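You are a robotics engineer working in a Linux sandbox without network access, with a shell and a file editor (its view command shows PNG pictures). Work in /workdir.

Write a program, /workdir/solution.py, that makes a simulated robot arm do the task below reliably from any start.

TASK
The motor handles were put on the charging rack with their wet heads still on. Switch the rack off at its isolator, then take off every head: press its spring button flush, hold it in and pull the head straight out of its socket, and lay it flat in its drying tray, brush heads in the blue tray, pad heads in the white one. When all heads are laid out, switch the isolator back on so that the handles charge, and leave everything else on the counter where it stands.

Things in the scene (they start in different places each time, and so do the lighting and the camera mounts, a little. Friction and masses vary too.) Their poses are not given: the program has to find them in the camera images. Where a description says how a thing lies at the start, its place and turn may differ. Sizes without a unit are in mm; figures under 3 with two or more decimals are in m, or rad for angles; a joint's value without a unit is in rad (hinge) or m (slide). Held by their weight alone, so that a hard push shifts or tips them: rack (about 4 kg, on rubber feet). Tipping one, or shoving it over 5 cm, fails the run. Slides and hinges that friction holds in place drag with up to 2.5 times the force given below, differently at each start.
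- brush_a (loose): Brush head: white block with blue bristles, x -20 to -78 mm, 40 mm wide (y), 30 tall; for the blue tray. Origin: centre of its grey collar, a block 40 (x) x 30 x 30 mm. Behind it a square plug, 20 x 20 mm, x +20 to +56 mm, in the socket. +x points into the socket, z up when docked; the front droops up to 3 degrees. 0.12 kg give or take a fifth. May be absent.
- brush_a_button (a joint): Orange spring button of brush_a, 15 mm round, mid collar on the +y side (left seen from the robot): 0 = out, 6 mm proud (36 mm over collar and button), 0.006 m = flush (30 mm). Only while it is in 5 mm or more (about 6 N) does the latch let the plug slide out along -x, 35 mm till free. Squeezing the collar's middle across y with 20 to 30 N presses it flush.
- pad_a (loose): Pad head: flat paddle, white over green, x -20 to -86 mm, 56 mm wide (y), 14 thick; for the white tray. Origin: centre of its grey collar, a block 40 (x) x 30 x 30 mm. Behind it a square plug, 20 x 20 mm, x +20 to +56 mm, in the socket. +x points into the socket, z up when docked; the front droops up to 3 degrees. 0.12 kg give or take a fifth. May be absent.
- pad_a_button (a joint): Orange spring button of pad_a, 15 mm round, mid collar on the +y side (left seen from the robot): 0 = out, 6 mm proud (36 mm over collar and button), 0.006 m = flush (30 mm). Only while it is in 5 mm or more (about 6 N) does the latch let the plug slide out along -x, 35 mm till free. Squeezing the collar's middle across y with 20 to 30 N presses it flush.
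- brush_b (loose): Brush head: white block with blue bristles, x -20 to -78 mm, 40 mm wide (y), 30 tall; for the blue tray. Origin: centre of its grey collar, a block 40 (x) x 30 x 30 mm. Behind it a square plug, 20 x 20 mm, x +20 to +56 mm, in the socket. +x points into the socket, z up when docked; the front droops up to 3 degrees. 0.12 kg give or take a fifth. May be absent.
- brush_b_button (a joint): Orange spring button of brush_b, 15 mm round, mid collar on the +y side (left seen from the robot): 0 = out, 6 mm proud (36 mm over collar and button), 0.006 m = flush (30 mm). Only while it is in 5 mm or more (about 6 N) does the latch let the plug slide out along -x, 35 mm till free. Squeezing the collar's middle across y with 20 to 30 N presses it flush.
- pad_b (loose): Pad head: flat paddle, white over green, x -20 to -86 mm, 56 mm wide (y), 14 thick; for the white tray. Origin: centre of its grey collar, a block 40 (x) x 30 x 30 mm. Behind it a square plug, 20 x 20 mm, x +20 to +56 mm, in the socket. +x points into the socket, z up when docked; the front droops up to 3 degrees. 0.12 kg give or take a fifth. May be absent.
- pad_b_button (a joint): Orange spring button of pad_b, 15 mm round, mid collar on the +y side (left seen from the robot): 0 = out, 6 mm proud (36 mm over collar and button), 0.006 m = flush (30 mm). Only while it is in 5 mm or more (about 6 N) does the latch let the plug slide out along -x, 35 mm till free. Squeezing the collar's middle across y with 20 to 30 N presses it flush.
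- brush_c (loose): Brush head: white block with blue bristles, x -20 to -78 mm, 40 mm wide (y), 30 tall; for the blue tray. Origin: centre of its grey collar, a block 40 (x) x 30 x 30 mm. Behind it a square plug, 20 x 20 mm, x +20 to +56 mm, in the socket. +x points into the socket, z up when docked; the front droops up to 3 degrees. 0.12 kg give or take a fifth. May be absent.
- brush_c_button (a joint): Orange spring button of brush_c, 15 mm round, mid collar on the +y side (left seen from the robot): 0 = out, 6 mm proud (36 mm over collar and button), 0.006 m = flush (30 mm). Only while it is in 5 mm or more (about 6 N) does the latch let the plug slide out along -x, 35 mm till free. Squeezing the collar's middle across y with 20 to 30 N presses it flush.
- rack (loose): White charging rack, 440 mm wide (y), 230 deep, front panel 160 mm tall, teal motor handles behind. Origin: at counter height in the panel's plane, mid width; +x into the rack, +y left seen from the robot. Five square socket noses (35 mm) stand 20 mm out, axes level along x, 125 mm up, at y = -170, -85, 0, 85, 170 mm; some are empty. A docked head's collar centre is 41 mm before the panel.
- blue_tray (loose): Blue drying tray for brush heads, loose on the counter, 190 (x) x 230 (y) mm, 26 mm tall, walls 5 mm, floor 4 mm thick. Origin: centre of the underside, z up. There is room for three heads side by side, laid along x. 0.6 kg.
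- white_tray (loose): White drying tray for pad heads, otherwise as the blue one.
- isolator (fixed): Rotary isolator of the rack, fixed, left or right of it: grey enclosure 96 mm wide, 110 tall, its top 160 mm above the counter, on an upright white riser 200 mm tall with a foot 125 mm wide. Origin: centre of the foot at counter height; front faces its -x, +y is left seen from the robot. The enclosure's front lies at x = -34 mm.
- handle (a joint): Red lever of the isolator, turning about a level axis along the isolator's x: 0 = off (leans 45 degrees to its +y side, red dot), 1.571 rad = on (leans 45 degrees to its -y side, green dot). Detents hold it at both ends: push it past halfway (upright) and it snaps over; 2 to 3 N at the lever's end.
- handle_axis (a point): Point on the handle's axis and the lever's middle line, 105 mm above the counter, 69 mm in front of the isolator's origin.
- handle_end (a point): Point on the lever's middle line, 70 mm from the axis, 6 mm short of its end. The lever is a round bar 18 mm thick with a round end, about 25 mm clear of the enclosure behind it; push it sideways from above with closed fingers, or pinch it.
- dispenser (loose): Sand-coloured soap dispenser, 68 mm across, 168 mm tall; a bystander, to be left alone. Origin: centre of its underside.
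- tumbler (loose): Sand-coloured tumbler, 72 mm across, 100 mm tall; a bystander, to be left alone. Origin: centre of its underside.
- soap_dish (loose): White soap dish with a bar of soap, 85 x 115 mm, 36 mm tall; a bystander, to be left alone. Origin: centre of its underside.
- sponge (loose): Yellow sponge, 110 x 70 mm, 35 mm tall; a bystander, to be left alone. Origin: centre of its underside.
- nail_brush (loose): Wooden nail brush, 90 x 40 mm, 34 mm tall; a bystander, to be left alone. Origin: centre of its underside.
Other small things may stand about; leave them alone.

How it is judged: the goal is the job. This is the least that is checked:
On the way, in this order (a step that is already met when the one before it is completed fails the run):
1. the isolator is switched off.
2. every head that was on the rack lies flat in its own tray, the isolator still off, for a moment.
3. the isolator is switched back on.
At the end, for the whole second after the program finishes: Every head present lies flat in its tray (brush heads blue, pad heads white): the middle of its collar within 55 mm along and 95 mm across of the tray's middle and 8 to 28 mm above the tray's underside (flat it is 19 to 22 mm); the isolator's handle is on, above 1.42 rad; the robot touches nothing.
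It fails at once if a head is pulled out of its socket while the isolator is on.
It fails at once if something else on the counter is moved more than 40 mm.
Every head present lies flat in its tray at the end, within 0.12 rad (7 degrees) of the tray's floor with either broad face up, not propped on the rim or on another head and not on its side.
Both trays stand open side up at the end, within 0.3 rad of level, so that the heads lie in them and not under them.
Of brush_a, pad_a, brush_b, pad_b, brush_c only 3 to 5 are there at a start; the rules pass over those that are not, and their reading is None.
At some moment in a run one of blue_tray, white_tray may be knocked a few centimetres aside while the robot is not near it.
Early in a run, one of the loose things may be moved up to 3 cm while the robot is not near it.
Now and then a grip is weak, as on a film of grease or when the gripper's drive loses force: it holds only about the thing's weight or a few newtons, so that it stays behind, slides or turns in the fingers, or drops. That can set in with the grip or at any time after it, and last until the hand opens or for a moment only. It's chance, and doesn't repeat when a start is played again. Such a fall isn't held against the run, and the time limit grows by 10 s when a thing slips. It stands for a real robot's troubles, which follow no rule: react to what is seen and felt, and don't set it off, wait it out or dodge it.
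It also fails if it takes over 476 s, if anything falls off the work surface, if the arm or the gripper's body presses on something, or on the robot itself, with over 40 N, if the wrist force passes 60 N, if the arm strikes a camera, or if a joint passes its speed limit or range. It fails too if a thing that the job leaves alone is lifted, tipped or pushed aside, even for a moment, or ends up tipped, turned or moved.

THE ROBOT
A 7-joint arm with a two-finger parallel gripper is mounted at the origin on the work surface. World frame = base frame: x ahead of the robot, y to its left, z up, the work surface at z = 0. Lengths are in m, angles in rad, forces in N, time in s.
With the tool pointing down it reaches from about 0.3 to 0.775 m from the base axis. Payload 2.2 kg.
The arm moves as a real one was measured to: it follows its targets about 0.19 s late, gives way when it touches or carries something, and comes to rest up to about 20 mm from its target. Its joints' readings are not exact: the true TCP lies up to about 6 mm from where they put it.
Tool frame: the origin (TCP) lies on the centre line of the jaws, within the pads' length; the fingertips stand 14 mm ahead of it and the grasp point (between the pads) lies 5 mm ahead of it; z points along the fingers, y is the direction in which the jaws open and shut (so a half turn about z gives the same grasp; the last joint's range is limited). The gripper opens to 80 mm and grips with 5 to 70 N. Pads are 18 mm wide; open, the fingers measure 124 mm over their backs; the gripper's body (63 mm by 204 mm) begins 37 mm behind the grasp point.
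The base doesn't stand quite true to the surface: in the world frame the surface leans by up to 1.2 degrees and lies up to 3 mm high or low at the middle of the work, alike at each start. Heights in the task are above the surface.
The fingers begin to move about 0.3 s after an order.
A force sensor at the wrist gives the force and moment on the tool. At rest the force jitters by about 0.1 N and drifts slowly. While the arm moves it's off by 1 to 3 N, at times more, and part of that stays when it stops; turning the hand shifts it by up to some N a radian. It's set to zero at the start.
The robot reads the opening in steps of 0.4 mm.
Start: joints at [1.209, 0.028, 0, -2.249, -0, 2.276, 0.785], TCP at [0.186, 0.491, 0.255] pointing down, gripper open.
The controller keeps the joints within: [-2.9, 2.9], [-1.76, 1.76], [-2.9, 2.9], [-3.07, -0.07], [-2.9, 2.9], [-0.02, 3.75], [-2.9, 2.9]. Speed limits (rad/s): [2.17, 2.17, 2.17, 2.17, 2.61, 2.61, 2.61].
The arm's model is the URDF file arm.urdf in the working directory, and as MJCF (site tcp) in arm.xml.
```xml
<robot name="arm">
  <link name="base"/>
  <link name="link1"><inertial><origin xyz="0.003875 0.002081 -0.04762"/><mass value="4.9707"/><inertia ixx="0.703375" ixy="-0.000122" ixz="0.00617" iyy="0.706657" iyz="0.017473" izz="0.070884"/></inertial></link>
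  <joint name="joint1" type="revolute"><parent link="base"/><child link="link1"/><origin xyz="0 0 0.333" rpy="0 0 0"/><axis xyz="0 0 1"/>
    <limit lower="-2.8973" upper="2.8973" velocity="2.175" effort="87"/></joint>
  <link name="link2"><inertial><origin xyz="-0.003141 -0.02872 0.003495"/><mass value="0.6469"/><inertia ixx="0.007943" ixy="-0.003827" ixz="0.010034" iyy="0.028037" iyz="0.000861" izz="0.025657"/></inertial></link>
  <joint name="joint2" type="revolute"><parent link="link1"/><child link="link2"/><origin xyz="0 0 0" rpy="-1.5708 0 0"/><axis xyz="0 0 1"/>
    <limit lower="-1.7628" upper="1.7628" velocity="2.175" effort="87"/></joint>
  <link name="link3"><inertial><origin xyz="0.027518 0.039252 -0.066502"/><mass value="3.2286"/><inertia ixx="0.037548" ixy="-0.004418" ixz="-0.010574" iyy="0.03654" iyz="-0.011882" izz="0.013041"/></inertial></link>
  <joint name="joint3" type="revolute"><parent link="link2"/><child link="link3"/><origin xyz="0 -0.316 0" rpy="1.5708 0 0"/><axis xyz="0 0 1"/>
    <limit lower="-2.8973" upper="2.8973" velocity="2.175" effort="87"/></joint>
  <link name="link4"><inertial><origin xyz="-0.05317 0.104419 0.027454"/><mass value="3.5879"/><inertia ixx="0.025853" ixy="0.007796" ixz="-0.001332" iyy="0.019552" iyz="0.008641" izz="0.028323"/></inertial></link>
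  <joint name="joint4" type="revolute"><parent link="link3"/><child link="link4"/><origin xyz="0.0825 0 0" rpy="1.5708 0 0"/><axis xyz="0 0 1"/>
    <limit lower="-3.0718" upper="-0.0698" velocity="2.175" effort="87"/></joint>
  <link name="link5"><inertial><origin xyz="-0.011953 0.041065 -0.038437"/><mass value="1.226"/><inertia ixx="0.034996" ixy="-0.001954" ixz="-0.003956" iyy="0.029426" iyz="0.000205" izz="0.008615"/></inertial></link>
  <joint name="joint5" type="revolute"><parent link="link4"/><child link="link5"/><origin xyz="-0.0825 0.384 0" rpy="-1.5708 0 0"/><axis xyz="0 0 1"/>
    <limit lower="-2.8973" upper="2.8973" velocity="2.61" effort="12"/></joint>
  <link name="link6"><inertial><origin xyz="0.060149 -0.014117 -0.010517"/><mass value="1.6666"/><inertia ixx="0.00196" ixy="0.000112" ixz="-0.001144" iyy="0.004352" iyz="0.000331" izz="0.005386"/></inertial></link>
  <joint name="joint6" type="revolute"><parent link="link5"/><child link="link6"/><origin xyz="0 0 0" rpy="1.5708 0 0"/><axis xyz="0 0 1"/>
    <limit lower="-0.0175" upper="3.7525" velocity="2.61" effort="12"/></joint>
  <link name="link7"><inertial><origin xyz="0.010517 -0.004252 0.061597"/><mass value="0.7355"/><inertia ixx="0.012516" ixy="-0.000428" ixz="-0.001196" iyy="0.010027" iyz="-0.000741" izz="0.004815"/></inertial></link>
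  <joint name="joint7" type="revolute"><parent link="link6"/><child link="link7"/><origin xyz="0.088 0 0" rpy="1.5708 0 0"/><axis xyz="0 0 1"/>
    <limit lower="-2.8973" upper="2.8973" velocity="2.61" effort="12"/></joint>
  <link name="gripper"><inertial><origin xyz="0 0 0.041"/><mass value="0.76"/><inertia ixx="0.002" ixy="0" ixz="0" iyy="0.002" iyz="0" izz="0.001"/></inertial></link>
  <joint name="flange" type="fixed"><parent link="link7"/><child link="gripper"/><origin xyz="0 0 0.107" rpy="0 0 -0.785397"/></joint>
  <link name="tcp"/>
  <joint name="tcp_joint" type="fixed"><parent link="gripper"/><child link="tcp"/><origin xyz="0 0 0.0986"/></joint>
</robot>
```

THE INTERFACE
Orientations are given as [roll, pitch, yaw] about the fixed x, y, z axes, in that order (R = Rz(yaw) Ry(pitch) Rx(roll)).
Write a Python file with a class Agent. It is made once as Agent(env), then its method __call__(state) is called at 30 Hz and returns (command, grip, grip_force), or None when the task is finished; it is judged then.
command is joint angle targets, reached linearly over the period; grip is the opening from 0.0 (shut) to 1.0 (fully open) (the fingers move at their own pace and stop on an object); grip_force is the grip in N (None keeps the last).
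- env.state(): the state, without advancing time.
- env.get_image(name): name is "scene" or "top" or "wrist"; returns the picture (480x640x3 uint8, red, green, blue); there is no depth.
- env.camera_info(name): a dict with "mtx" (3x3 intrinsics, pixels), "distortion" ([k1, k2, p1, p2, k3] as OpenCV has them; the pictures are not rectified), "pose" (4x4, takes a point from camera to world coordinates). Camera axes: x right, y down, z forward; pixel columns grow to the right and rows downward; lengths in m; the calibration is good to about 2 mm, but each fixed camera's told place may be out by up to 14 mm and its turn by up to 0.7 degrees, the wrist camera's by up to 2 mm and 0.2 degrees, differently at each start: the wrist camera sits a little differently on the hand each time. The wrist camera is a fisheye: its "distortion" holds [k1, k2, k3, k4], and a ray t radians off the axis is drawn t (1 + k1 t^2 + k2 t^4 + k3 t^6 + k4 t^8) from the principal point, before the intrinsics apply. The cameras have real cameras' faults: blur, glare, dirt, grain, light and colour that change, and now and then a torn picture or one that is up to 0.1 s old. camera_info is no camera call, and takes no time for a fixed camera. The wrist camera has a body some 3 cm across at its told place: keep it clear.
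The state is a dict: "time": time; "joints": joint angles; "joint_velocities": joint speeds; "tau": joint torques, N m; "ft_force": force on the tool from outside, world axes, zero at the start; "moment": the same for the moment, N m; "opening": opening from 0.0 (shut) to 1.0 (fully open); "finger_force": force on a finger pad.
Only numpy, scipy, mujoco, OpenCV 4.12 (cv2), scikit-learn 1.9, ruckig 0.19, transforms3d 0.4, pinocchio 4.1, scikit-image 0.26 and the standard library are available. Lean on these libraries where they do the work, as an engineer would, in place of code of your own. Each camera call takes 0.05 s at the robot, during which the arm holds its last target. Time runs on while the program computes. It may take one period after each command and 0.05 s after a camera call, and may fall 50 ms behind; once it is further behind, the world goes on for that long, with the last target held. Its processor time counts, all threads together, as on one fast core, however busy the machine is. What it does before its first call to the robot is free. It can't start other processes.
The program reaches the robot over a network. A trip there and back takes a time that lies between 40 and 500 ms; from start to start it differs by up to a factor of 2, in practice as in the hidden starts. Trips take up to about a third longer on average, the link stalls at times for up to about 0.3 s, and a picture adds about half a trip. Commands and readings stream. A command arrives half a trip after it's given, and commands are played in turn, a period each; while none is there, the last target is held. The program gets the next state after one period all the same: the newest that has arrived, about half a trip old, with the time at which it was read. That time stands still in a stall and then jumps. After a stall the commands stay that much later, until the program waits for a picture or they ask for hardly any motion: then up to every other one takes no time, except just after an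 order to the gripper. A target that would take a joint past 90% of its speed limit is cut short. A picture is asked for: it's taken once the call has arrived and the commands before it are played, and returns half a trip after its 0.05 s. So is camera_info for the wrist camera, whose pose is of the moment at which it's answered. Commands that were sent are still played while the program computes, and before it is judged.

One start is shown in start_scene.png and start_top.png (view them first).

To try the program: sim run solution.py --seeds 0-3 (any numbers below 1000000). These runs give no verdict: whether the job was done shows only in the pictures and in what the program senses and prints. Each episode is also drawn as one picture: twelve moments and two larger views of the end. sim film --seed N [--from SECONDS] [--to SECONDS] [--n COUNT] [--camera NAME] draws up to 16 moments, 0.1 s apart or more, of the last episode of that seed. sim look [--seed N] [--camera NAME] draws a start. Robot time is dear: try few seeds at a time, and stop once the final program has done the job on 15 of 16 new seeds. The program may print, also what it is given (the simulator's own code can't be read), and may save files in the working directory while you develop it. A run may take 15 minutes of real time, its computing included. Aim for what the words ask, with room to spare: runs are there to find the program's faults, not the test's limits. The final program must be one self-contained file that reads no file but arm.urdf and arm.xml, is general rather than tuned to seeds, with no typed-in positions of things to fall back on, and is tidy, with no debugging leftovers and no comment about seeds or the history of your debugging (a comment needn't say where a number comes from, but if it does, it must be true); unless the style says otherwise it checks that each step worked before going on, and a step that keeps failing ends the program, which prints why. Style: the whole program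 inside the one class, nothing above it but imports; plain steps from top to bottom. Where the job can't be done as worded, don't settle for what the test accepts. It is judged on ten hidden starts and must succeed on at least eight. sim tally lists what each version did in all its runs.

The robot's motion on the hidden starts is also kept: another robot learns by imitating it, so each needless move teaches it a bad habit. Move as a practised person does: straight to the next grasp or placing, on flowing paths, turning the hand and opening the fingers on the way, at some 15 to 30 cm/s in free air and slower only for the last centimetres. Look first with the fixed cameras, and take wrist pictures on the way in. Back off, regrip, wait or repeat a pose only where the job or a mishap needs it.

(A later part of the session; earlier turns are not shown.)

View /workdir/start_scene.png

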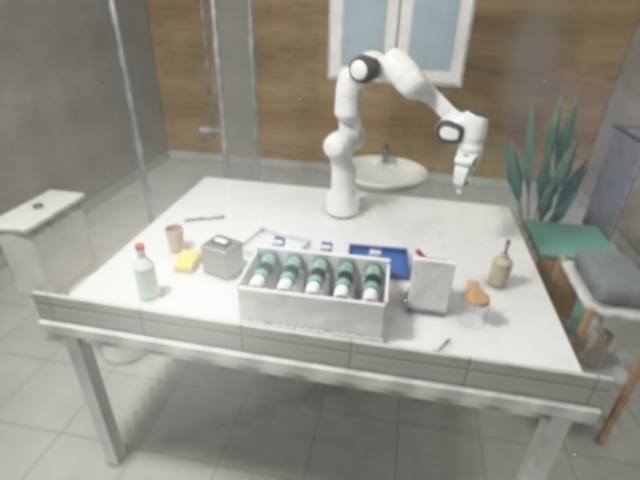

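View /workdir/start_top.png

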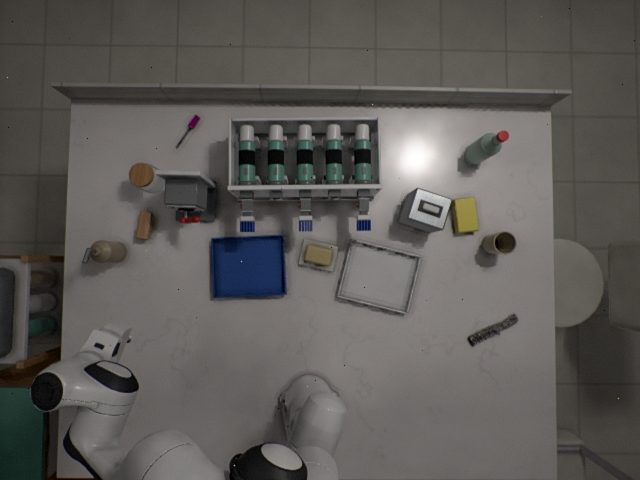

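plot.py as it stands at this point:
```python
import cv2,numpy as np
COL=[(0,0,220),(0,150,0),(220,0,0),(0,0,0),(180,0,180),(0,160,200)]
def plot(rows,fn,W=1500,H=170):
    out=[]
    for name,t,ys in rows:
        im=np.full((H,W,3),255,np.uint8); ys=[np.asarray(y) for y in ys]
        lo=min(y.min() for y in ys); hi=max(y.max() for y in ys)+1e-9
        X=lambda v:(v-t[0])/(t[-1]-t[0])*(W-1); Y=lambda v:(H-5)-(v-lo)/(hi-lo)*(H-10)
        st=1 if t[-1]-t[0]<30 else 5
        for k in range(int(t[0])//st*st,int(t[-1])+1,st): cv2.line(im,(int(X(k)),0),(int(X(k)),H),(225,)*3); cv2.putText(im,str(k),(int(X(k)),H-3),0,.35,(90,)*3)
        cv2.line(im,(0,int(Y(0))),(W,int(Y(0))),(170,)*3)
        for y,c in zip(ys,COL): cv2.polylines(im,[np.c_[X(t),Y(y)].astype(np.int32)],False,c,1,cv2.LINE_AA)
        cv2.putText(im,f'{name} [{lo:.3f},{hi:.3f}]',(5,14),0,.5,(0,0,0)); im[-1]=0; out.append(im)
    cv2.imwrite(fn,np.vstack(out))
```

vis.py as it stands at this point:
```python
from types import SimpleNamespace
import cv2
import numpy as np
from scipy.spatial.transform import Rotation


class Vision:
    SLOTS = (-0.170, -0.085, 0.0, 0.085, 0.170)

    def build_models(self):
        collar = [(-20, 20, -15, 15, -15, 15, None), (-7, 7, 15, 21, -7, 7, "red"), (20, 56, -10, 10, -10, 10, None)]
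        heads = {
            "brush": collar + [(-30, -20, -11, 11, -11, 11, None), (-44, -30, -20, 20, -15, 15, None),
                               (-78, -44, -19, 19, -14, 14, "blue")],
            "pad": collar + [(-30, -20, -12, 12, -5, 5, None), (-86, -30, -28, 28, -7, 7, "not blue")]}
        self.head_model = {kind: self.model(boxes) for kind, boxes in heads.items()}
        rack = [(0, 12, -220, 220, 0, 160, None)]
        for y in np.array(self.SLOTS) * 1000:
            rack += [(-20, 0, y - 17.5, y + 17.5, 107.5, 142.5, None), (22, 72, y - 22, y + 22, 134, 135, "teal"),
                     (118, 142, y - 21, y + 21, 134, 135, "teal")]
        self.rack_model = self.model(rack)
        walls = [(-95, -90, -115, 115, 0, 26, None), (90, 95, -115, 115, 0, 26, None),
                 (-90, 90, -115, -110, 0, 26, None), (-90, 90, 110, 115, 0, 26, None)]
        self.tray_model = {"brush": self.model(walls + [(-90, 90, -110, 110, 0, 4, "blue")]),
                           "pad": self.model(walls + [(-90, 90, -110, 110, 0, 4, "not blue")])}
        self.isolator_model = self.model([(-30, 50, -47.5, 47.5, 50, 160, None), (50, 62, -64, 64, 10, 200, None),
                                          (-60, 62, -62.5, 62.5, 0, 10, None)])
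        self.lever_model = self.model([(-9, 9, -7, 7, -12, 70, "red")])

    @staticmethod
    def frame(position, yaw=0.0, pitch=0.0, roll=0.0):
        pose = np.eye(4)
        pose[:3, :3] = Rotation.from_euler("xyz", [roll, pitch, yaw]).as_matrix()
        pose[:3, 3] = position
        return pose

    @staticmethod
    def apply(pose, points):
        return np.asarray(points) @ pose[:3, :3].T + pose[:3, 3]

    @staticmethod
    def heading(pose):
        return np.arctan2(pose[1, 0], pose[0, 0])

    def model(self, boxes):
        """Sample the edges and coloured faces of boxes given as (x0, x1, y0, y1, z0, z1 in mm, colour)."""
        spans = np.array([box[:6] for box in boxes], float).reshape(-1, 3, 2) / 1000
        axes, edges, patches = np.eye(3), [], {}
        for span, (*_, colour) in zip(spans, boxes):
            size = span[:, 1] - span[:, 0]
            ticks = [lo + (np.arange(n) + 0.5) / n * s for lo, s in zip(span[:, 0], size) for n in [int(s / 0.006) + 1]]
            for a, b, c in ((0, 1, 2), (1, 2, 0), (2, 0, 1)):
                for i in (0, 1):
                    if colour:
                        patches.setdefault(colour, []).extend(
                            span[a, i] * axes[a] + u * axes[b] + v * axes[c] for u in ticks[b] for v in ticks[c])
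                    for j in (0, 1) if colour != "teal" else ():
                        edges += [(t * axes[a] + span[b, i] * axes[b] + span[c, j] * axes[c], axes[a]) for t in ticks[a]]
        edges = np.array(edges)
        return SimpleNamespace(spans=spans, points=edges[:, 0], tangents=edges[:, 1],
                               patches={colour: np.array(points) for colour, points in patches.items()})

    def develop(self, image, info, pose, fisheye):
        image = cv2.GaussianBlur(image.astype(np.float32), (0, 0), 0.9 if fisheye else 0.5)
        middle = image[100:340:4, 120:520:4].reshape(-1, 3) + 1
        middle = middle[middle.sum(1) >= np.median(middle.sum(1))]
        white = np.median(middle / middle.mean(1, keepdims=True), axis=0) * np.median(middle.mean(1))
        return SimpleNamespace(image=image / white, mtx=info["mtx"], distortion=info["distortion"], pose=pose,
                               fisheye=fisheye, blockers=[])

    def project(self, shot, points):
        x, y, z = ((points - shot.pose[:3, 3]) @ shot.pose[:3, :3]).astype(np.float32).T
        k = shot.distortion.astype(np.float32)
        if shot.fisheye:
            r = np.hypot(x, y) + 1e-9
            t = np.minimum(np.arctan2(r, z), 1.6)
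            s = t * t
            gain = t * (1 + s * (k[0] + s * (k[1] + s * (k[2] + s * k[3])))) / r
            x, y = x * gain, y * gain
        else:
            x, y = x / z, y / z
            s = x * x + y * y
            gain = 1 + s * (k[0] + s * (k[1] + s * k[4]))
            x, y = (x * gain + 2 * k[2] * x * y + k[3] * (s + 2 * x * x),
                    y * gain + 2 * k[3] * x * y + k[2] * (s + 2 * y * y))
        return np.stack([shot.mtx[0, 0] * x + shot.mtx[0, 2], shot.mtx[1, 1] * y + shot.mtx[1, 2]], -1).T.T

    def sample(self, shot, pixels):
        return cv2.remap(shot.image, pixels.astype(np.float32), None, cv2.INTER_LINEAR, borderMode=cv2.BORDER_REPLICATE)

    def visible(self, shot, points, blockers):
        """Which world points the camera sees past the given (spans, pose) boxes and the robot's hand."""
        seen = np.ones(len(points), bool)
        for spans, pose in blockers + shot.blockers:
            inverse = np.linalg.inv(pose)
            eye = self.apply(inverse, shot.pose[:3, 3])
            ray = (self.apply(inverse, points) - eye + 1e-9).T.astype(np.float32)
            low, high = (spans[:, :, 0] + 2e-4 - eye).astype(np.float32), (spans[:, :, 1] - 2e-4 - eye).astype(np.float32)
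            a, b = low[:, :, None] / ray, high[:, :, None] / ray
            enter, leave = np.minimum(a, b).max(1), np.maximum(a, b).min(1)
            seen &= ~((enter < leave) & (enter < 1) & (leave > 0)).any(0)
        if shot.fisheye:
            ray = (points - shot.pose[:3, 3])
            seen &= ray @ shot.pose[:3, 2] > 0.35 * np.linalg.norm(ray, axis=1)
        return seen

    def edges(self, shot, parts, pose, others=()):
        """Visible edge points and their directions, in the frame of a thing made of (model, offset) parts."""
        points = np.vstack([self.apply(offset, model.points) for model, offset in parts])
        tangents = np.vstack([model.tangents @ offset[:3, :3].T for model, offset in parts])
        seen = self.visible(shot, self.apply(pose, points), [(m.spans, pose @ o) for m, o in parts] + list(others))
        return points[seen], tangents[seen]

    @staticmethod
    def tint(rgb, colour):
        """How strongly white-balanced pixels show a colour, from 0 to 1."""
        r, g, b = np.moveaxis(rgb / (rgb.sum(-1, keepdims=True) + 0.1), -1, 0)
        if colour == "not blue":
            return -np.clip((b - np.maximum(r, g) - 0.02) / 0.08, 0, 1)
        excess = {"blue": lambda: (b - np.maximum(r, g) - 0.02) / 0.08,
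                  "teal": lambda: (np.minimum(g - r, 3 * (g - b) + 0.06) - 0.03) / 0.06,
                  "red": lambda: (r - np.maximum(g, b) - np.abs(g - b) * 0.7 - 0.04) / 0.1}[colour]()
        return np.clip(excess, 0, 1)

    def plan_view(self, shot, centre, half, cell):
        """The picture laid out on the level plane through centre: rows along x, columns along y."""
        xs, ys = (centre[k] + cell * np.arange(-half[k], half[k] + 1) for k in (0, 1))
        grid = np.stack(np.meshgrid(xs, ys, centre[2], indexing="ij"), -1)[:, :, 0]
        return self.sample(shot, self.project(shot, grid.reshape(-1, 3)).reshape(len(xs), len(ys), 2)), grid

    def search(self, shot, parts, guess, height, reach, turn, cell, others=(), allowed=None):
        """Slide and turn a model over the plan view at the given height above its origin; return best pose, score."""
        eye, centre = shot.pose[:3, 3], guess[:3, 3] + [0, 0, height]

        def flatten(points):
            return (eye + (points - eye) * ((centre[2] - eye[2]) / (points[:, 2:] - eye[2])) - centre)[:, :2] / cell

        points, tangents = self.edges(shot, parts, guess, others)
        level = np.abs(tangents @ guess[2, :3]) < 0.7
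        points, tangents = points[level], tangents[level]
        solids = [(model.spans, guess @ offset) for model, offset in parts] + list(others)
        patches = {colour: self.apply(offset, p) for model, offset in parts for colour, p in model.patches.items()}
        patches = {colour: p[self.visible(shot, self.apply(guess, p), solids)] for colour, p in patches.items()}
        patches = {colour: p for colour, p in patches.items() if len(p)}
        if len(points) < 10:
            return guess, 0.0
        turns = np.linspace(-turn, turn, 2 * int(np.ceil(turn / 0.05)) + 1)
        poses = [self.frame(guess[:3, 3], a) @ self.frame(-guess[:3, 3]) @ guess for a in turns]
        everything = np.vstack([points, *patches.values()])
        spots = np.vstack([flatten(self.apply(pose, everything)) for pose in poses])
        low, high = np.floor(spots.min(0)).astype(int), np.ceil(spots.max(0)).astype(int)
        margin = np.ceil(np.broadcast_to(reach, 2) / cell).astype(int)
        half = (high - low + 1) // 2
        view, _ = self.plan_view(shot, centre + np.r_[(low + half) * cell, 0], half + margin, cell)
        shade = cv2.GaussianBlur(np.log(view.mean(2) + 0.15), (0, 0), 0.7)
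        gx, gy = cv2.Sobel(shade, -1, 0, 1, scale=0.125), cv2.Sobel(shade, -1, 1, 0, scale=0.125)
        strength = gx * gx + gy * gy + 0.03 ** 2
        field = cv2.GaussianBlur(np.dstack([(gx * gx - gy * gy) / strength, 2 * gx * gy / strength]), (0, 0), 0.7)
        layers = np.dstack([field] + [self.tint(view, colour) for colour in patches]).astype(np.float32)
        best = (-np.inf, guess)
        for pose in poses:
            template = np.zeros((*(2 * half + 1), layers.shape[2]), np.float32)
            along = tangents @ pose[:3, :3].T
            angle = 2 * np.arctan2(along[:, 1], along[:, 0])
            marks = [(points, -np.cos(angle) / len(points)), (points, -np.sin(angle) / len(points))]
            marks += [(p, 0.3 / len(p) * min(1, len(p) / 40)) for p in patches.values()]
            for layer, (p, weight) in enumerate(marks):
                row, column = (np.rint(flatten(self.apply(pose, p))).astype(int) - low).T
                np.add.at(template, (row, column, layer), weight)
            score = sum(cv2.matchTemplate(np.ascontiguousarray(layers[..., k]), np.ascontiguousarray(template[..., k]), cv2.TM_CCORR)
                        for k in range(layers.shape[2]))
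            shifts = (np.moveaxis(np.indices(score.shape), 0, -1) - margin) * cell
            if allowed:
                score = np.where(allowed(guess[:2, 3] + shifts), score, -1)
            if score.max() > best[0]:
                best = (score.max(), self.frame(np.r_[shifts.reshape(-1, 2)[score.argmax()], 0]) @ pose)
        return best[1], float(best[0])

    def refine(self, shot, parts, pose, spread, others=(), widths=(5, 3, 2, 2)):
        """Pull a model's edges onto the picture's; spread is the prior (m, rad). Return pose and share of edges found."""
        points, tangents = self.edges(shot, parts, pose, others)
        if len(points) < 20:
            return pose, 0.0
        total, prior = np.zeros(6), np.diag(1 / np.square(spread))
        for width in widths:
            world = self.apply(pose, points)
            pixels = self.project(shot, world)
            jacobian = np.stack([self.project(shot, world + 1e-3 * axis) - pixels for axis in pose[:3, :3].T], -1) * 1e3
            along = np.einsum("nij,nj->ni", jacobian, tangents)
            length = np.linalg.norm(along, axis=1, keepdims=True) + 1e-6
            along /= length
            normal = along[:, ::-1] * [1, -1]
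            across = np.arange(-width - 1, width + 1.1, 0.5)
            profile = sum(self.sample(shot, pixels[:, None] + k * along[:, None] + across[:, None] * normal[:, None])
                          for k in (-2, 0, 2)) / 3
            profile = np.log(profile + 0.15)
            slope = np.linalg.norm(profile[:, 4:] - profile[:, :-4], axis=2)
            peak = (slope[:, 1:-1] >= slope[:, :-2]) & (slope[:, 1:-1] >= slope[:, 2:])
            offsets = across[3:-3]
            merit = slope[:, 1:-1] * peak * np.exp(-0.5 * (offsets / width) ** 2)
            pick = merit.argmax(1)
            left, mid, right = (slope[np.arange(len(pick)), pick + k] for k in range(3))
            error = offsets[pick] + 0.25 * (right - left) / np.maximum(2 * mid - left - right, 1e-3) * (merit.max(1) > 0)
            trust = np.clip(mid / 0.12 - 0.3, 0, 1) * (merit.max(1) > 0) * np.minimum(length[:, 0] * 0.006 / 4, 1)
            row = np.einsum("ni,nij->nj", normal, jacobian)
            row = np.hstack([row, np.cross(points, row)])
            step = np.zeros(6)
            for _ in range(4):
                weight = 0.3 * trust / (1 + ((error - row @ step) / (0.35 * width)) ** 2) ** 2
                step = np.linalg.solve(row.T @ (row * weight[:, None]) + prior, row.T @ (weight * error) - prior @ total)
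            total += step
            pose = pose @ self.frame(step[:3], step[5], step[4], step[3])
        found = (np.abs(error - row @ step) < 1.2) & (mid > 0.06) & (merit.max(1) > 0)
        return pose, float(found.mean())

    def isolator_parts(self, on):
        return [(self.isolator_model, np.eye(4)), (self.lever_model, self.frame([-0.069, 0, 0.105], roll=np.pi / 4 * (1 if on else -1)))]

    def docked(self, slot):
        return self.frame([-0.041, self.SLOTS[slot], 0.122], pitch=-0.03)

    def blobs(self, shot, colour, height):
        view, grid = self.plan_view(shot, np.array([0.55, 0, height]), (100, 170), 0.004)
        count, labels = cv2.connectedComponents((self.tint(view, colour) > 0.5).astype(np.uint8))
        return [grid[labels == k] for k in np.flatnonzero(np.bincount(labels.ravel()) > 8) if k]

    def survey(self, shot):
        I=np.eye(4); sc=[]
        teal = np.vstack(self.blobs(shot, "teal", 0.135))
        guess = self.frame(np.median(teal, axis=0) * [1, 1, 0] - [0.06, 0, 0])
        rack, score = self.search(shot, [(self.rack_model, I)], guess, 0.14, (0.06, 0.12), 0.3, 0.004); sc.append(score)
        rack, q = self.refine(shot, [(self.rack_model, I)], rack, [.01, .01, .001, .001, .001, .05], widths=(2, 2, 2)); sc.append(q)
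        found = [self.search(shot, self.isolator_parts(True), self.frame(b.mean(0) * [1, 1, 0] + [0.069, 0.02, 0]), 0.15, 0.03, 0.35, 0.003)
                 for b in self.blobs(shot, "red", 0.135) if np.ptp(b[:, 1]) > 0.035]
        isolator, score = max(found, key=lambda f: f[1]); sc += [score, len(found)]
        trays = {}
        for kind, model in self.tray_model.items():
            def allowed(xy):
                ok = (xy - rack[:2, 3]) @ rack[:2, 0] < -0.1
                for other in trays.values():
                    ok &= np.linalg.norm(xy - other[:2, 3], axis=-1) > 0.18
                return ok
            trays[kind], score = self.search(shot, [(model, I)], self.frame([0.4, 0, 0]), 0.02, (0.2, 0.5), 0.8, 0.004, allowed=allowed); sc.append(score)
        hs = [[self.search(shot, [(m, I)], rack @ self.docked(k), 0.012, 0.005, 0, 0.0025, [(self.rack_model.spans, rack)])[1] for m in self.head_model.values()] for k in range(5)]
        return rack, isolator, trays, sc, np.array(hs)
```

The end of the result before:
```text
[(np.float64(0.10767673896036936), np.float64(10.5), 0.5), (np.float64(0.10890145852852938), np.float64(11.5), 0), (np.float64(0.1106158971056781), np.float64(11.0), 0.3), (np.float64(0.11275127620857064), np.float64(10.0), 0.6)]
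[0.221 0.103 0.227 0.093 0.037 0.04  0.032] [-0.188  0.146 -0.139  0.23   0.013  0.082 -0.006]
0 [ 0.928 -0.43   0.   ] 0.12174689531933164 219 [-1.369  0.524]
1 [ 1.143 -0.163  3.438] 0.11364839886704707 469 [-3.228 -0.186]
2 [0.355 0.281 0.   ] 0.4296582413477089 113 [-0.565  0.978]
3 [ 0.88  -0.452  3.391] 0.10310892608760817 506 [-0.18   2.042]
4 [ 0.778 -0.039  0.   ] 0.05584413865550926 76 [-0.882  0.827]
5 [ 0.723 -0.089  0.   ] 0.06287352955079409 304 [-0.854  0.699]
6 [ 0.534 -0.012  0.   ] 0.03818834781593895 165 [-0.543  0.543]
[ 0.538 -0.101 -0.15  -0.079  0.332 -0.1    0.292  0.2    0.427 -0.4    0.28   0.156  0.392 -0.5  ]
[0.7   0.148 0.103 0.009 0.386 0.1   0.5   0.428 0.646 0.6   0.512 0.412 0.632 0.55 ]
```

```bash
cd /workdir; cat > solution.py <<'E'
import os
from collections import deque
from types import SimpleNamespace

import cv2
import mujoco
import numpy as np
from scipy.spatial.transform import Rotation


class Agent:
    """Switches the rack off, moves every head to its tray and switches the rack on again.

    Things are 4x4 poses in the world. The hand is [x, y, z, roll, tilt, yaw] of its grasp point: all angles zero is
    fingers down with the camera ahead, and a positive tilt leans the hand back.
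    """

    RATE = 30
    FAST, NEAR, SLOW, TURN = 0.27, 0.16, 0.06, 1.1      # m/s, and rad/s for TURN
    SOCKETS = (-0.170, -0.085, 0.0, 0.085, 0.170)
    SPOTS = {"brush": (0.065, 0.004, -0.057), "pad": (0.050, -0.045)}   # across a tray, inner side first
    LEAN = 0.35             # keeps the wrist camera clear of the rack, the lever and docked heads
    CARRY_HEIGHT = 0.175
    GRIP_FORCE = 30.0
    TRIES = 4

    # The arm's impedance and friction, fitted to its recorded motion.
    JOINT_STIFFNESS, HAND_STIFFNESS = (40, 30, 50, 25, 35, 25, 10), (400, 400, 400, 15, 15, 15)
    JOINT_DAMPING, HAND_DAMPING = (4, 6, 5, 5, 3, 2, 1), (37, 37, 37, 2, 2, 2)
    FRICTION = np.array([0.9, 1.1, 0.5, 0.85, 0.75, 0.68, 0.5])
    UNBALANCED_WEIGHT = 3.4

    def __init__(self, env):
        self.env = env
        cv2.setNumThreads(1)
        path = os.path.join(os.path.dirname(os.path.abspath(__file__)), "arm.xml")
        self.arm = mujoco.MjModel.from_xml_path(path if os.path.exists(path) else "arm.xml")
        self.arm_data = mujoco.MjData(self.arm)
        self.build_models()
        self.steps = self.job()

    def __call__(self, state):
        self.state = state
        return next(self.steps, None)

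    # ---------------------------------------------------------------- the job

    def job(self):
        try:
            self.start()
            self.survey()
            yield from self.switch(on=False)
            while self.docked:
                socket = self.next_socket()
                held = yield from self.take_from_rack(socket)
                if held:
                    yield from self.lay_in_tray(held)
            yield from self.switch(on=True)
            yield from self.come_to_rest()
            print("Done: heads laid out:", ", ".join(head.kind for head in self.laid))
        except RuntimeError as reason:
            print("Stopped:", reason)

    def survey(self):
        """Find the rack, its heads, the isolator and the trays with the top camera."""
        for _ in range(self.TRIES):
            shot = self.photograph("top")
            self.rack, self.isolator = self.find_rack(shot), self.find_isolator(shot)
            if self.rack is None or self.isolator is None:
                continue
            self.trays = self.find_trays(shot)
            heads = {socket: self.read_socket(shot, socket) for socket in range(len(self.SOCKETS))}
            self.docked = {socket: kind for socket, kind in heads.items() if kind}
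            if len(self.trays) == 2 and self.docked:
                self.read_from = dict.fromkeys(heads, 0.2)
                self.laid = []
                return
        raise RuntimeError("the top camera does not show the rack with heads, the isolator and both trays")

    def switch(self, on):
        """Push the lever over with closed fingers, along the arc of its end, and see that it went."""
        side = -1 if on else 1

        def at(y, z, back=0.0):
            return self.hand_at(self.isolator, [-0.069 - back, side * y, z])

        self.opening = 0.0
        for attempt in range(self.TRIES):
            if attempt or not on:
                yield from self.move(at(-0.075, 0.245, back=0.03), self.FAST)
                yield from self.measure_isolator(on=not on)
            else:
                yield from self.move(at(-0.090, 0.225, back=0.01), self.FAST)
            yield from self.move(at(-0.090, 0.185), self.NEAR)
            yield from self.move(at(-0.088, 0.141), 0.12)
            self.touching = True
            for y, z in ((-0.066, 0.146), (-0.045, 0.160), (-0.020, 0.166), (0.012, 0.162)):
                yield from self.move(at(y, z), 0.09)
            shot = yield from self.look()
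            self.touching = False
            yield from self.move(at(0.005, 0.225, back=0.02), self.NEAR)
            if self.lever_shows(shot, on) > self.lever_shows(shot, not on) + 0.3:
                return
        raise RuntimeError(f"the isolator does not switch {'on' if on else 'off'}")

    def next_socket(self):
        """Heads that hang over a tray go first, provided that there is room to lay them down."""
        def merit(socket):
            tip = self.apply(self.rack @ self.seat(socket), [-0.07, 0, 0])
            to_tray = min(np.linalg.norm((tip - tray[:3, 3])[:2]) for tray in self.trays.values())
            room = self.choose_spot(self.docked[socket], without=socket)[1]
            return room, -to_tray if to_tray < 0.17 else -0.17 - np.linalg.norm(tip - self.goal[:3])
        return max(self.docked, key=merit)

    def take_from_rack(self, socket):
        """Squeeze the collar, pull the head out and lift it; return what is held, or None."""
        for _ in range(self.TRIES):
            self.opening = 0.062
            yield from self.move(self.hand_at(self.rack @ self.seat(socket), [-0.026, 0, 0.072], self.LEAN), self.FAST)
            yield from self.measure_rack()
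            if socket not in self.docked:
                return None
            kind, collar = self.docked[socket], self.rack @ self.seat(socket)
            yield from self.move(self.hand_at(collar, [-0.009, 0, 0.026], self.LEAN), self.NEAR)
            yield from self.move(self.hand_at(collar, [0, 0, 0.002], self.LEAN), self.SLOW)
            if (yield from self.squeeze()):
                rest = self.state["ft_force"]

                def trouble():
                    return not self.holding() or np.linalg.norm(self.state["ft_force"] - rest) > 14

                if (yield from self.move(self.hand_at(collar, [-0.056, 0, 0.004], self.LEAN), self.SLOW, trouble)):
                    self.touching, self.load = False, 1.2
                    del self.docked[socket]
                    yield from self.move(self.hand_at(collar, [-0.085, 0, self.CARRY_HEIGHT - 0.120], self.LEAN), self.NEAR)
                    return SimpleNamespace(kind=kind)
            yield from self.let_go()
        raise RuntimeError(f"the head in socket {socket + 1} does not come out")

    def lay_in_tray(self, held):
        kind = held.kind
        spot = self.choose_spot(kind)[0]
        yield from self.move(self.hand_at(self.trays[kind] @ spot, self.way_down[0], self.LEAN), self.FAST)
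        yield from self.measure_tray(kind)
        spot = self.choose_spot(kind)[0]
        place = self.trays[kind] @ spot
        yield from self.move(self.hand_at(place, self.way_down[1], self.LEAN), 0.22)
        self.touching = True
        yield from self.move(self.hand_at(place, [0, 0, -0.002], self.LEAN), self.SLOW)
        yield from self.pause(0.25)
        self.opening, self.load = 0.050, 0.0
        yield from self.pause(0.6)
        shot = yield from self.look()
        self.touching = False
        self.laid.append(SimpleNamespace(kind=kind, pose=spot))
        yield from self.move(self.hand_at(place, self.way_down[1], self.LEAN), self.NEAR)
        yield from self.move(self.hand_at(place, self.way_down[0], self.LEAN), self.FAST)

    def squeeze(self):
        """Close on the collar; true once the button is flush."""
        yield from self.pause(0.2)
        self.opening, self.touching = 0.0, True
        steady = 0
        for _ in range(int(2.5 * self.RATE)):
            yield self.command()
            steady = steady + 1 if 0.028 < self.gap() < 0.0312 else 0
            if steady == 3:
                return True
        return False

    def let_go(self):
        self.opening, self.load = 0.062, 0.0
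        yield from self.pause(1.0)
        self.touching = False
        yield from self.move(self.goal + [-0.015, 0, 0.05, 0, 0, 0], self.NEAR)

    def gap(self):
        return self.state["opening"] * 0.08

    def holding(self):
        return 0.026 < self.gap() < 0.040

    # ---------------------------------------------------------------- where things fit

    def seat(self, socket):
        """A docked head in the rack's frame; it sags a little below the socket's axis."""
        return self.frame([-0.041, self.SOCKETS[socket], 0.122])

    def isolator_parts(self, on):
        return [(self.isolator_model, np.eye(4)), (self.lever_model, self.lever(on))]

    def lever(self, on):
        return self.frame([-0.069, 0, 0.105], roll=np.pi / 4 if on else -np.pi / 4)

    def obstacles(self, without=None):
        solids = [(self.rack_model.spans, self.rack)]
        solids += [(model.spans, self.isolator @ offset) for model, offset in self.isolator_parts(False)]
        return solids + [(self.head_model[kind].spans, self.rack @ self.seat(socket))
                         for socket, kind in self.docked.items() if socket != without]

    def clearance(self, points, solids):
        """Least distance from the points to the solids' boxes, negative inside one."""
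        least = np.inf
        for spans, pose in solids:
            local = self.apply(np.linalg.inv(pose), points)[:, None]
            least = min(least, np.maximum(spans[:, :, 0] - local, local - spans[:, :, 1]).max(2).min())
        return least

    def choose_spot(self, kind, without=None):
        """The free spot of a tray with room for the hand's way down, and that room."""
        tray, solids = self.trays[kind], self.obstacles(without)
        inner = np.sign((self.rack - tray)[:3, 3] @ tray[:3, 1])
        options = []
        for y in self.SPOTS[kind]:
            spot = self.frame([0.013, inner * y, 0.019])
            if any(head.kind == kind and abs(head.pose[1, 3] - inner * y) < 0.04 for head in self.laid):
                continue
            path = np.linspace(self.way_down[0], [0, 0, 0], 6)
            points = np.vstack([self.apply(self.tool_pose(self.hand_at(tray @ spot, p, self.LEAN)), self.hand_points) for p in path])
            options.append((spot, min(self.clearance(points, solids), 0.015)))
        if not options:
            raise RuntimeError(f"no room is left in the {kind} heads' tray")
        return max(options, key=lambda option: option[1])

    # ---------------------------------------------------------------- looking

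    def find_rack(self, shot):
        teal = self.blobs(shot, "teal", 0.135)
        if not teal:
            return None
        guess = self.frame(np.median(np.vstack(teal), axis=0) * [1, 1, 0] - [0.06, 0, 0])
        parts = [(self.rack_model, np.eye(4))]
        pose, score = self.search(shot, parts, guess, 0.14, (0.06, 0.12), 0.25, 0.004)
        return self.refine(shot, parts, pose, [0.01, 0.01, 0.001, 0.001, 0.001, 0.05], (2, 2, 2))[0] if score > 0.35 else None

    def find_isolator(self, shot):
        guesses = [self.frame(blob.mean(0) * [1, 1, 0] + [0.069, 0.02, 0])
                   for blob in self.blobs(shot, "red", 0.135) if np.ptp(blob[:, 1]) > 0.025]
        found = [self.search(shot, self.isolator_parts(True), guess, 0.15, 0.03, 0.2, 0.003) for guess in guesses]
        pose, score = max(found, key=lambda option: option[1], default=(None, 0))
        return pose if score > 0.35 else None

    def find_trays(self, shot):
        trays = {}

        def free(places):
            apart = [np.linalg.norm(places - tray[:2, 3], axis=-1) > 0.18 for tray in trays.values()]
            on_rack = (places - self.rack[:2, 3]) @ self.rack[:2, :2]
            return np.all(apart + [(on_rack[..., 0] < -0.09) | (np.abs(on_rack[..., 1]) > 0.3)], axis=0)

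        for kind, model in self.tray_model.items():
            middle = self.frame(self.apply(self.rack, [-0.2, 0, 0]))
            pose, score = self.search(shot, [(model, np.eye(4))], middle, 0.02, (0.22, 0.56), 0.75, 0.004, allowed=free)
            if score > 0.25:
                trays[kind] = pose
        return trays

    def read_socket(self, shot, socket):
        """The kind of head in a socket, or None."""
        scores = {kind: self.search(shot, [(model, np.eye(4))], self.rack @ self.seat(socket), 0.012, 0.005, 0, 0.0025,
                                    [(self.rack_model.spans, self.rack)])[1] for kind, model in self.head_model.items()}
        kind = max(scores, key=scores.get)
        return kind if scores[kind] > 0.2 else None

    def measure_isolator(self, on):
        """Fit the isolator in a wrist picture, and take the top camera's error out of the other poses."""
        parts = self.isolator_parts(on)
        for _ in range(self.TRIES):
            shot = yield from self.look()
            pose, score = self.search(shot, parts, self.isolator, 0.15, 0.045, 0.1, 0.002)
            pose, found = self.refine(shot, parts, pose, [0.01, 0.01, 0.01, 0.004, 0.004, 0.05], (7, 5, 3, 2, 2))
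            if score > 0.3 and found > 0.4:
                shift = self.frame(pose[:3, 3] - self.isolator[:3, 3])
                self.isolator, self.rack = pose, shift @ self.rack
                self.trays = {kind: shift @ tray for kind, tray in self.trays.items()}
                return
        raise RuntimeError("the wrist camera does not find the isolator")

    def lever_shows(self, shot, on):
        """How red the picture is where the lever's outer part would be."""
        points = self.apply(self.isolator @ self.lever(on), np.linspace([0, 0, 0.05], [0, 0, 0.068], 6))
        return self.tint(self.sample(shot, self.project(shot, points)[None]), "red").mean()

    def measure_rack(self):
        """Fit the rack in a wrist picture and read the sockets that it shows from nearer than before."""
        parts = [(self.rack_model, np.eye(4))]
        for _ in range(self.TRIES):
            shot = yield from self.look()
            pose, score = self.search(shot, parts, self.rack, 0.14, 0.042, 0.05, 0.003)
            pose, found = self.refine(shot, parts, pose, [0.01, 0.01, 0.01, 0.015, 0.005, 0.03], (8, 6, 4, 3, 2, 2))
            if score > 0.3 and found > 0.55:
                break
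        else:
            raise RuntimeError("the wrist camera does not find the rack")
        self.rack = pose
        for socket, y in enumerate(self.SOCKETS):
            distance = abs((shot.pose - pose)[:3, 3] @ pose[:3, 1] - y)
            if distance < self.read_from[socket] + 0.02:
                self.read_from[socket] = distance
                self.docked[socket] = self.read_socket(shot, socket)
        self.docked = {socket: kind for socket, kind in self.docked.items() if kind}

    def measure_tray(self, kind):
        """Fit a tray in a wrist picture: it may have been knocked aside."""
        parts = [(self.tray_model[kind], np.eye(4))]
        for attempt in range(self.TRIES):
            shot = yield from self.look()
            pose, score = self.search(shot, parts, self.trays[kind], 0.02, 0.075 + 0.03 * attempt, 0.2 + 0.1 * attempt, 0.003)
            if score > 0.25:
                self.trays[kind] = self.refine(shot, parts, pose, [0.005, 0.005, 1e-4, 1e-4, 1e-4, 0.03], (3, 2))[0]
                return
        raise RuntimeError(f"the wrist camera does not find the {kind} heads' tray")

    def look(self):
        yield from self.come_to_rest()
        return self.photograph("wrist")

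    def photograph(self, name):
        """A white-balanced picture with its camera's pose."""
        wrist = name == "wrist"
        image = self.env.get_image(name)
        self.state = self.env.state()
        tool = self.kinematics(self.state["joints"])[0]
        image = cv2.GaussianBlur(image.astype(np.float32), (0, 0), 0.9 if wrist else 0.5)
        middle = image[100:340:4, 120:520:4].reshape(-1, 3) + 1
        middle = middle[middle.sum(1) >= np.median(middle.sum(1))]
        white = np.median(middle / middle.mean(1, keepdims=True), axis=0) * np.median(middle.mean(1))
        info, half = self.cameras[name], self.gap() * 500
        hand = self.spans([(-22, 22, -102, 102, -100, -34), (-31.5, 31.5, -102, 102, -100, -46),
                           (-10, 10, half, half + 20, -34, 14), (-10, 10, -half - 20, -half, -34, 14)])
        return SimpleNamespace(image=image / white, mtx=info["mtx"], distortion=info["distortion"], fisheye=wrist,
                               pose=tool @ self.mount if wrist else info["pose"], tool=tool,
                               blockers=[(hand, tool)] if wrist else [])

    # ---------------------------------------------------------------- fitting models to pictures

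    def build_models(self):
        """Boxes as (x0, x1, y0, y1, z0, z1 in mm, colour)."""
        collar = [(-20, 20, -15, 15, -15, 15, None), (-7, 7, 15, 21, -7, 7, "red"), (20, 56, -10, 10, -10, 10, None)]
        self.head_model = {
            "brush": self.model(collar + [(-30, -20, -11, 11, -11, 11, None), (-44, -30, -20, 20, -15, 15, None),
                                          (-78, -44, -19, 19, -14, 14, "blue")]),
            "pad": self.model(collar + [(-30, -20, -12, 12, -5, 5, None), (-86, -30, -28, 28, -7, 7, "not blue")])}
        rack = [(0, 12, -220, 220, 0, 160, None)]
        for y in np.array(self.SOCKETS) * 1000:
            rack += [(-20, 0, y - 17.5, y + 17.5, 107.5, 142.5, None), (22, 72, y - 22, y + 22, 134, 135, "teal"),
                     (118, 142, y - 21, y + 21, 134, 135, "teal")]
        self.rack_model = self.model(rack)
        walls = [(-95, -90, -115, 115, 0, 26, None), (90, 95, -115, 115, 0, 26, None),
                 (-90, 90, -115, -110, 0, 26, None), (-90, 90, 110, 115, 0, 26, None)]
        self.tray_model = {kind: self.model(walls + [(-90, 90, -110, 110, 0, 4, colour)])
                           for kind, colour in (("brush", "blue"), ("pad", "not blue"))}
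        self.isolator_model = self.model([(-30, 50, -47.5, 47.5, 50, 160, None), (50, 62, -64, 64, 10, 200, None),
                                          (-60, 62, -62.5, 62.5, 0, 10, None)])
        self.lever_model = self.model([(-9, 9, -7, 7, -12, 70, "red")])
        body = [(x, y, z) for x in (-31.5, 31.5) for y in np.linspace(-102, 102, 9) for z in (-32, -65, -100)]
        camera = [(78.6 + x, -18 + y, -77 + z) for x in (-16, 16) for y in (-16, 16) for z in (-16, 16)]
        wrist = [(50 * np.cos(a), 50 * np.sin(a), -140) for a in np.arange(8) * np.pi / 4]
        self.hand_points = np.array(body + camera + wrist) / 1000
        self.way_down = np.array([[-0.052, 0, self.CARRY_HEIGHT - 0.019], [-0.005, 0, 0.028]])

    @staticmethod
    def spans(boxes):
        return np.array([box[:6] for box in boxes], float).reshape(-1, 3, 2) / 1000

    def model(self, boxes):
        """Sample the edges and the coloured faces of boxes."""
        spans, axes, edges, patches = self.spans(boxes), np.eye(3), [], {}

        def ticks(span, step):
            count = int(np.ptp(span) / step) + 1
            return span[0] + (np.arange(count) + 0.5) / count * np.ptp(span)

        for span, (*_, colour) in zip(spans, boxes):
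            step = np.ptp(span, axis=1).max() / 7
            for a, b, c in ((0, 1, 2), (1, 2, 0), (2, 0, 1)):
                if colour:
                    patches.setdefault(colour, []).extend(w * axes[a] + u * axes[b] + v * axes[c] for w in span[a]
                                                          for u in ticks(span[b], step) for v in ticks(span[c], step))
                if colour != "teal":
                    edges += [(t * axes[a] + u * axes[b] + v * axes[c], axes[a])
                              for t in ticks(span[a], 0.006) for u in span[b] for v in span[c]]
        edges = np.array(edges)
        return SimpleNamespace(spans=spans, points=edges[:, 0], tangents=edges[:, 1],
                               patches={colour: np.array(points) for colour, points in patches.items()})

@@VIS@@
    # ---------------------------------------------------------------- moving

    def start(self):
        self.cameras = {name: self.env.camera_info(name) for name in ("top", "wrist")}
        self.state = self.env.state()
        self.joints = np.array(self.state["joints"])
        tool = self.kinematics(self.joints)[0]
        self.mount = np.linalg.inv(tool) @ self.cameras["wrist"]["pose"]
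        self.goal = self.hand_of(tool)
        window = np.hanning(17)[1:-1]
        self.smoothing = window / window.sum()
        self.goals = deque([self.goal] * len(window), len(window))
        self.recent = deque([self.joints] * 27, 27)
        self.slip, self.trim = np.zeros(7), np.zeros(7)
        self.opening, self.load, self.touching = 0.08, 0.0, False

    def move(self, target, speed, trouble=None):
        """Lead the goal straight to target; successive moves blend. False if trouble() cut it short."""
        origin = self.goal
        seconds = max(np.linalg.norm((target - origin)[:3]) / speed, np.abs(target - origin)[3:].max() / self.TURN)
        for goal in np.linspace(origin, target, max(round(seconds * self.RATE), 1) + 1)[1:]:
            if trouble and trouble():
                return False
            self.goal = goal
            yield self.command()
        return True

    def pause(self, seconds):
        for _ in range(round(seconds * self.RATE)):
            yield self.command()

    def come_to_rest(self):
        while np.abs(self.recent[-1] - self.recent[-4]).max() > 1e-4 or np.ptp(self.goals, axis=0).max() > 0:
            yield self.command()

    def command(self):
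        """One period of the smoothed path, with the offset that the soft arm needs to follow it."""
        self.goals.append(self.goal)
        self.joints = self.solve(self.smoothing @ np.array(self.goals), self.joints)
        step, last_step = self.joints - self.recent[-1], self.recent[-1] - self.recent[-2]
        self.recent.append(self.joints)
        self.slip = np.clip(self.slip + np.clip(step / 0.001, -0.5, 0.5), -1, 1)
        self.kinematics(self.joints)
        flange, inertia = np.zeros((6, 7)), np.zeros(7)
        mujoco.mj_jacBody(self.arm, self.arm_data, flange[:3], flange[3:], self.arm.body("gripper").id)
        mujoco.mj_crb(self.arm, self.arm_data)
        mujoco.mj_mulM(self.arm, self.arm_data, inertia, (step - last_step) * self.RATE ** 2)
        stiffness = flange.T * self.HAND_STIFFNESS @ flange + np.diag(self.JOINT_STIFFNESS)
        damping = flange.T * self.HAND_DAMPING @ flange + np.diag(self.JOINT_DAMPING)
        if not self.touching:
            errors = np.array(self.recent) - self.state["joints"]
            error = errors[np.einsum("ni,ij,nj->n", errors, stiffness, errors).argmin()]
            self.trim = np.clip(self.trim + 0.6 / self.RATE * stiffness @ error, -1.5, 1.5)
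        torque = (inertia + damping @ step * self.RATE + self.FRICTION * self.slip + self.trim
                  + flange[2] * (self.UNBALANCED_WEIGHT + self.load))
        limits = self.arm.jnt_range + [0.02, -0.02]
        return np.clip(self.joints + np.linalg.solve(stiffness, torque), *limits.T), self.opening / 0.08, self.GRIP_FORCE

    def kinematics(self, joints):
        """The tool's pose and Jacobian."""
        self.arm_data.qpos[:] = joints
        mujoco.mj_kinematics(self.arm, self.arm_data)
        mujoco.mj_comPos(self.arm, self.arm_data)
        pose, jacobian = np.eye(4), np.zeros((6, 7))
        pose[:3, :3], pose[:3, 3] = self.arm_data.site_xmat[0].reshape(3, 3), self.arm_data.site_xpos[0]
        mujoco.mj_jacSite(self.arm, self.arm_data, jacobian[:3], jacobian[3:], 0)
        return pose, jacobian

    def solve(self, hand, joints, rounds=2):
        """Inverse kinematics from nearby joints, with the elbow kept upright."""
        target = self.tool_pose(hand)
        for _ in range(rounds):
            pose, jacobian = self.kinematics(joints)
            error = np.r_[(target - pose)[:3, 3], Rotation.from_matrix(target[:3, :3] @ pose[:3, :3].T).as_rotvec(), -joints[2]]
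            jacobian = np.vstack([jacobian, np.eye(7)[2]])
            joints = joints + np.linalg.solve(jacobian.T @ jacobian + 1e-5 * np.eye(7), jacobian.T @ error)
        return joints

    def hand_at(self, thing, point, tilt=0.0):
        """The hand at a point of a thing's frame, facing along the thing's x."""
        return np.r_[self.apply(thing, point), 0.0, tilt, np.arctan2(thing[1, 0], thing[0, 0])]

    def tool_pose(self, hand):
        pose = self.frame(hand[:3], hand[5], -hand[4], np.pi + hand[3])
        pose[:3, 3] -= 0.005 * pose[:3, 2]
        return pose

    def hand_of(self, tool):
        roll, pitch, yaw = Rotation.from_matrix(tool[:3, :3] * [1, -1, -1]).as_euler("xyz")
        return np.r_[self.apply(tool, [0, 0, 0.005]), roll, -pitch, yaw]

    @staticmethod
    def frame(position, yaw=0.0, pitch=0.0, roll=0.0):
        pose = np.eye(4)
        pose[:3, :3] = Rotation.from_euler("xyz", [roll, pitch, yaw]).as_matrix()
        pose[:3, 3] = position
        return pose

    @staticmethod
    def apply(pose, points):
        return np.asarray(points) @ pose[:3, :3].T + pose[:3, 3]
E
python - <<'E'
v=open('vis.py').read()
a=v[v.index('    def project('):v.index('    def isolator_parts')]
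b=v[v.index('    def blobs('):v.index('    def survey(')]
a=a.replace('spread, others=(), widths=(5, 3, 2, 2))','spread, widths, others=())').replace(', -1).T.T',', -1)').replace('0.3 / len(p) * min(1, len(p) / 40))','(0.3 if len(p) > 12 else 0.1) / len(p))')
a=a.replace("marks += [(p, (0.3 if len(p) > 12 else 0.1) / len(p)) for p in patches.values()]","marks += [(p, (0.15 if colour == \"red\" else 0.3) / max(len(p), 12)) for colour, p in patches.items()]")
s=open('solution.py').read().replace('@@VIS@@\n',a+b); open('solution.py','w').write(s)
E
cat > dev.py <<'E'
import sys,time,pickle,os,numpy as np,traceback
sys.path.insert(0,'/workdir')
import solution
np.set_printoptions(precision=3,suppress=True,linewidth=170)
class Agent(solution.Agent):
    def __init__(s,env):
        s.log=[];s.shots=[];s.ev=[];s.fn=f'/workdir/data/r_{int(time.time()*100)%10**8}_{os.getpid()%1000}.pkl'
        class E:
            def state(_): return env.state()
            def camera_info(_,n): return env.camera_info(n)
            def get_image(_,n): s.raw=env.get_image(n); return s.raw
        super().__init__(E())
    def photograph(s,n):
        sh=super().photograph(n); d=dict(vars(sh)); d['image']=s.raw; d['gain']=s.raw.mean((0,1))/sh.image.mean((0,1)); d['state']=s.state; d['i']=len(s.log)
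        d['world']={k:(dict(getattr(s,k)) if isinstance(getattr(s,k),dict) else getattr(s,k)) for k in('rack','isolator','trays','docked') if hasattr(s,k)}
        s.shots.append(d); s.ev.append(f'shot {len(s.shots)-1} t={s.state["time"]:.1f} by {sys._getframe(2).f_code.co_name} err={(s.hand_of(sh.tool)-s.goal)*1e3} v={abs(s.state["joint_velocities"]).max():.3f} gap={s.gap()*1e3:.1f}'); return sh
    def note(s,w,r,t):
        T=r[0]; s.ev.append(f'   {w} {sys._getframe(2).f_code.co_name} {np.round(T[:3,3]*1e3,1)} {np.round(np.degrees(solution.Rotation.from_matrix(T[:3,:3]).as_euler("xyz")),1)} q={r[1]:.2f} {time.process_time()-t:.2f}s'); return r
    def search(s,*a,**k): t=time.process_time(); return s.note('search',super().search(*a,**k),t)
    def refine(s,*a,**k): t=time.process_time(); return s.note('refine',super().refine(*a,**k),t)
    def __call__(s,st):
        try: r=super().__call__(st)
        except Exception: print(traceback.format_exc()); r=None
        if r is None:
            pickle.dump(dict(log=s.log,shots=s.shots,ev=s.ev),open(s.fn,'wb')); print(s.fn)
        else: s.log.append((s.state,r[0],r[1],s.joints,s.trim,s.touching))
        return r
E
cat > show.py <<'E'
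import sys,pickle,numpy as np,solution,cv2
from plot import plot
from types import SimpleNamespace
np.set_printoptions(precision=3,suppress=True,linewidth=170)
A=solution.Agent(None)
def load(f): return pickle.load(open(f,'rb'))
def shot(d):
    s=SimpleNamespace(**d); s.image=cv2.GaussianBlur(d['image'].astype('f'),(0,0),.9 if s.fisheye else .5)/d['gain'].astype('f'); return s
def sheet(d,idx,fn,cols=4):
    ims=[]
    for i in idx:
        im=np.clip(shot(d['shots'][i]).image[20:400,80:560,::-1]*190,0,255).astype('uint8').copy(); cv2.putText(im,str(i),(5,370),0,.8,(0,0,255),2); ims.append(im)
    ims+=[ims[0]*0]*(-len(ims)%cols); cv2.imwrite(fn,np.vstack([np.hstack(ims[i:i+cols]) for i in range(0,len(ims),cols)]))
def series(d):
    L=d['log'];t=np.array([l[0]['time'] for l in L]);H=np.array([A.hand_of(A.kinematics(l[0]['joints'])[0]) for l in L]);R=np.array([A.hand_of(A.kinematics(l[3])[0]) for l in L])
    E=np.array([H[i]-R[max(0,i-27):i+1][np.linalg.norm((R[max(0,i-27):i+1]-H[i])[:,:3],axis=1).argmin()] for i in range(len(L))])
    return t,H,R,E
if __name__=='__main__':
    d=load(sys.argv[1]);L=d['log']
    t,H,R,E=series(d); g=lambda k:np.array([l[0][k] for l in L]); s=slice(None)
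    if len(sys.argv)>3: s=(t>float(sys.argv[2]))&(t<float(sys.argv[3]))
    V=np.array([np.linalg.norm(A.kinematics(l[0]['joints'])[1][:3]@l[0]['joint_velocities']) for l in L])
    plot([(n,t[s],[y[s] for y in ys]) for n,ys in [('pos',H[:,:3].T),('speed',[V]),('err mm',E[:,:3].T*1e3),('err ang',E[:,3:].T),('F',g('ft_force').T),('M',g('moment').T),('gap/ff',[g('opening')*80,g('finger_force'),np.array([l[2]*80 for l in L])]),('trim',np.array([l[4] for l in L]).T)]],'m.png')
    sheet(d,range(len(d['shots'])),'m2.png')
E
sim run dev.py --seeds 1
```

```text
seed 1: ran (73.38 s, 1.51 s of it while the program computed)
  peaks (forces smoothed over 0.04 s; joint_speed as a share of its limit): {'wrist_N': 13.38, 'joint_speed': 0.92}
  printed:
    Done: heads laid out: brush, pad, brush, pad, brush
    /workdir/data/r_22082472_991.pkl
seed 1 drawn, picture: /workdir/pics/film_4_1.png
1 run
```

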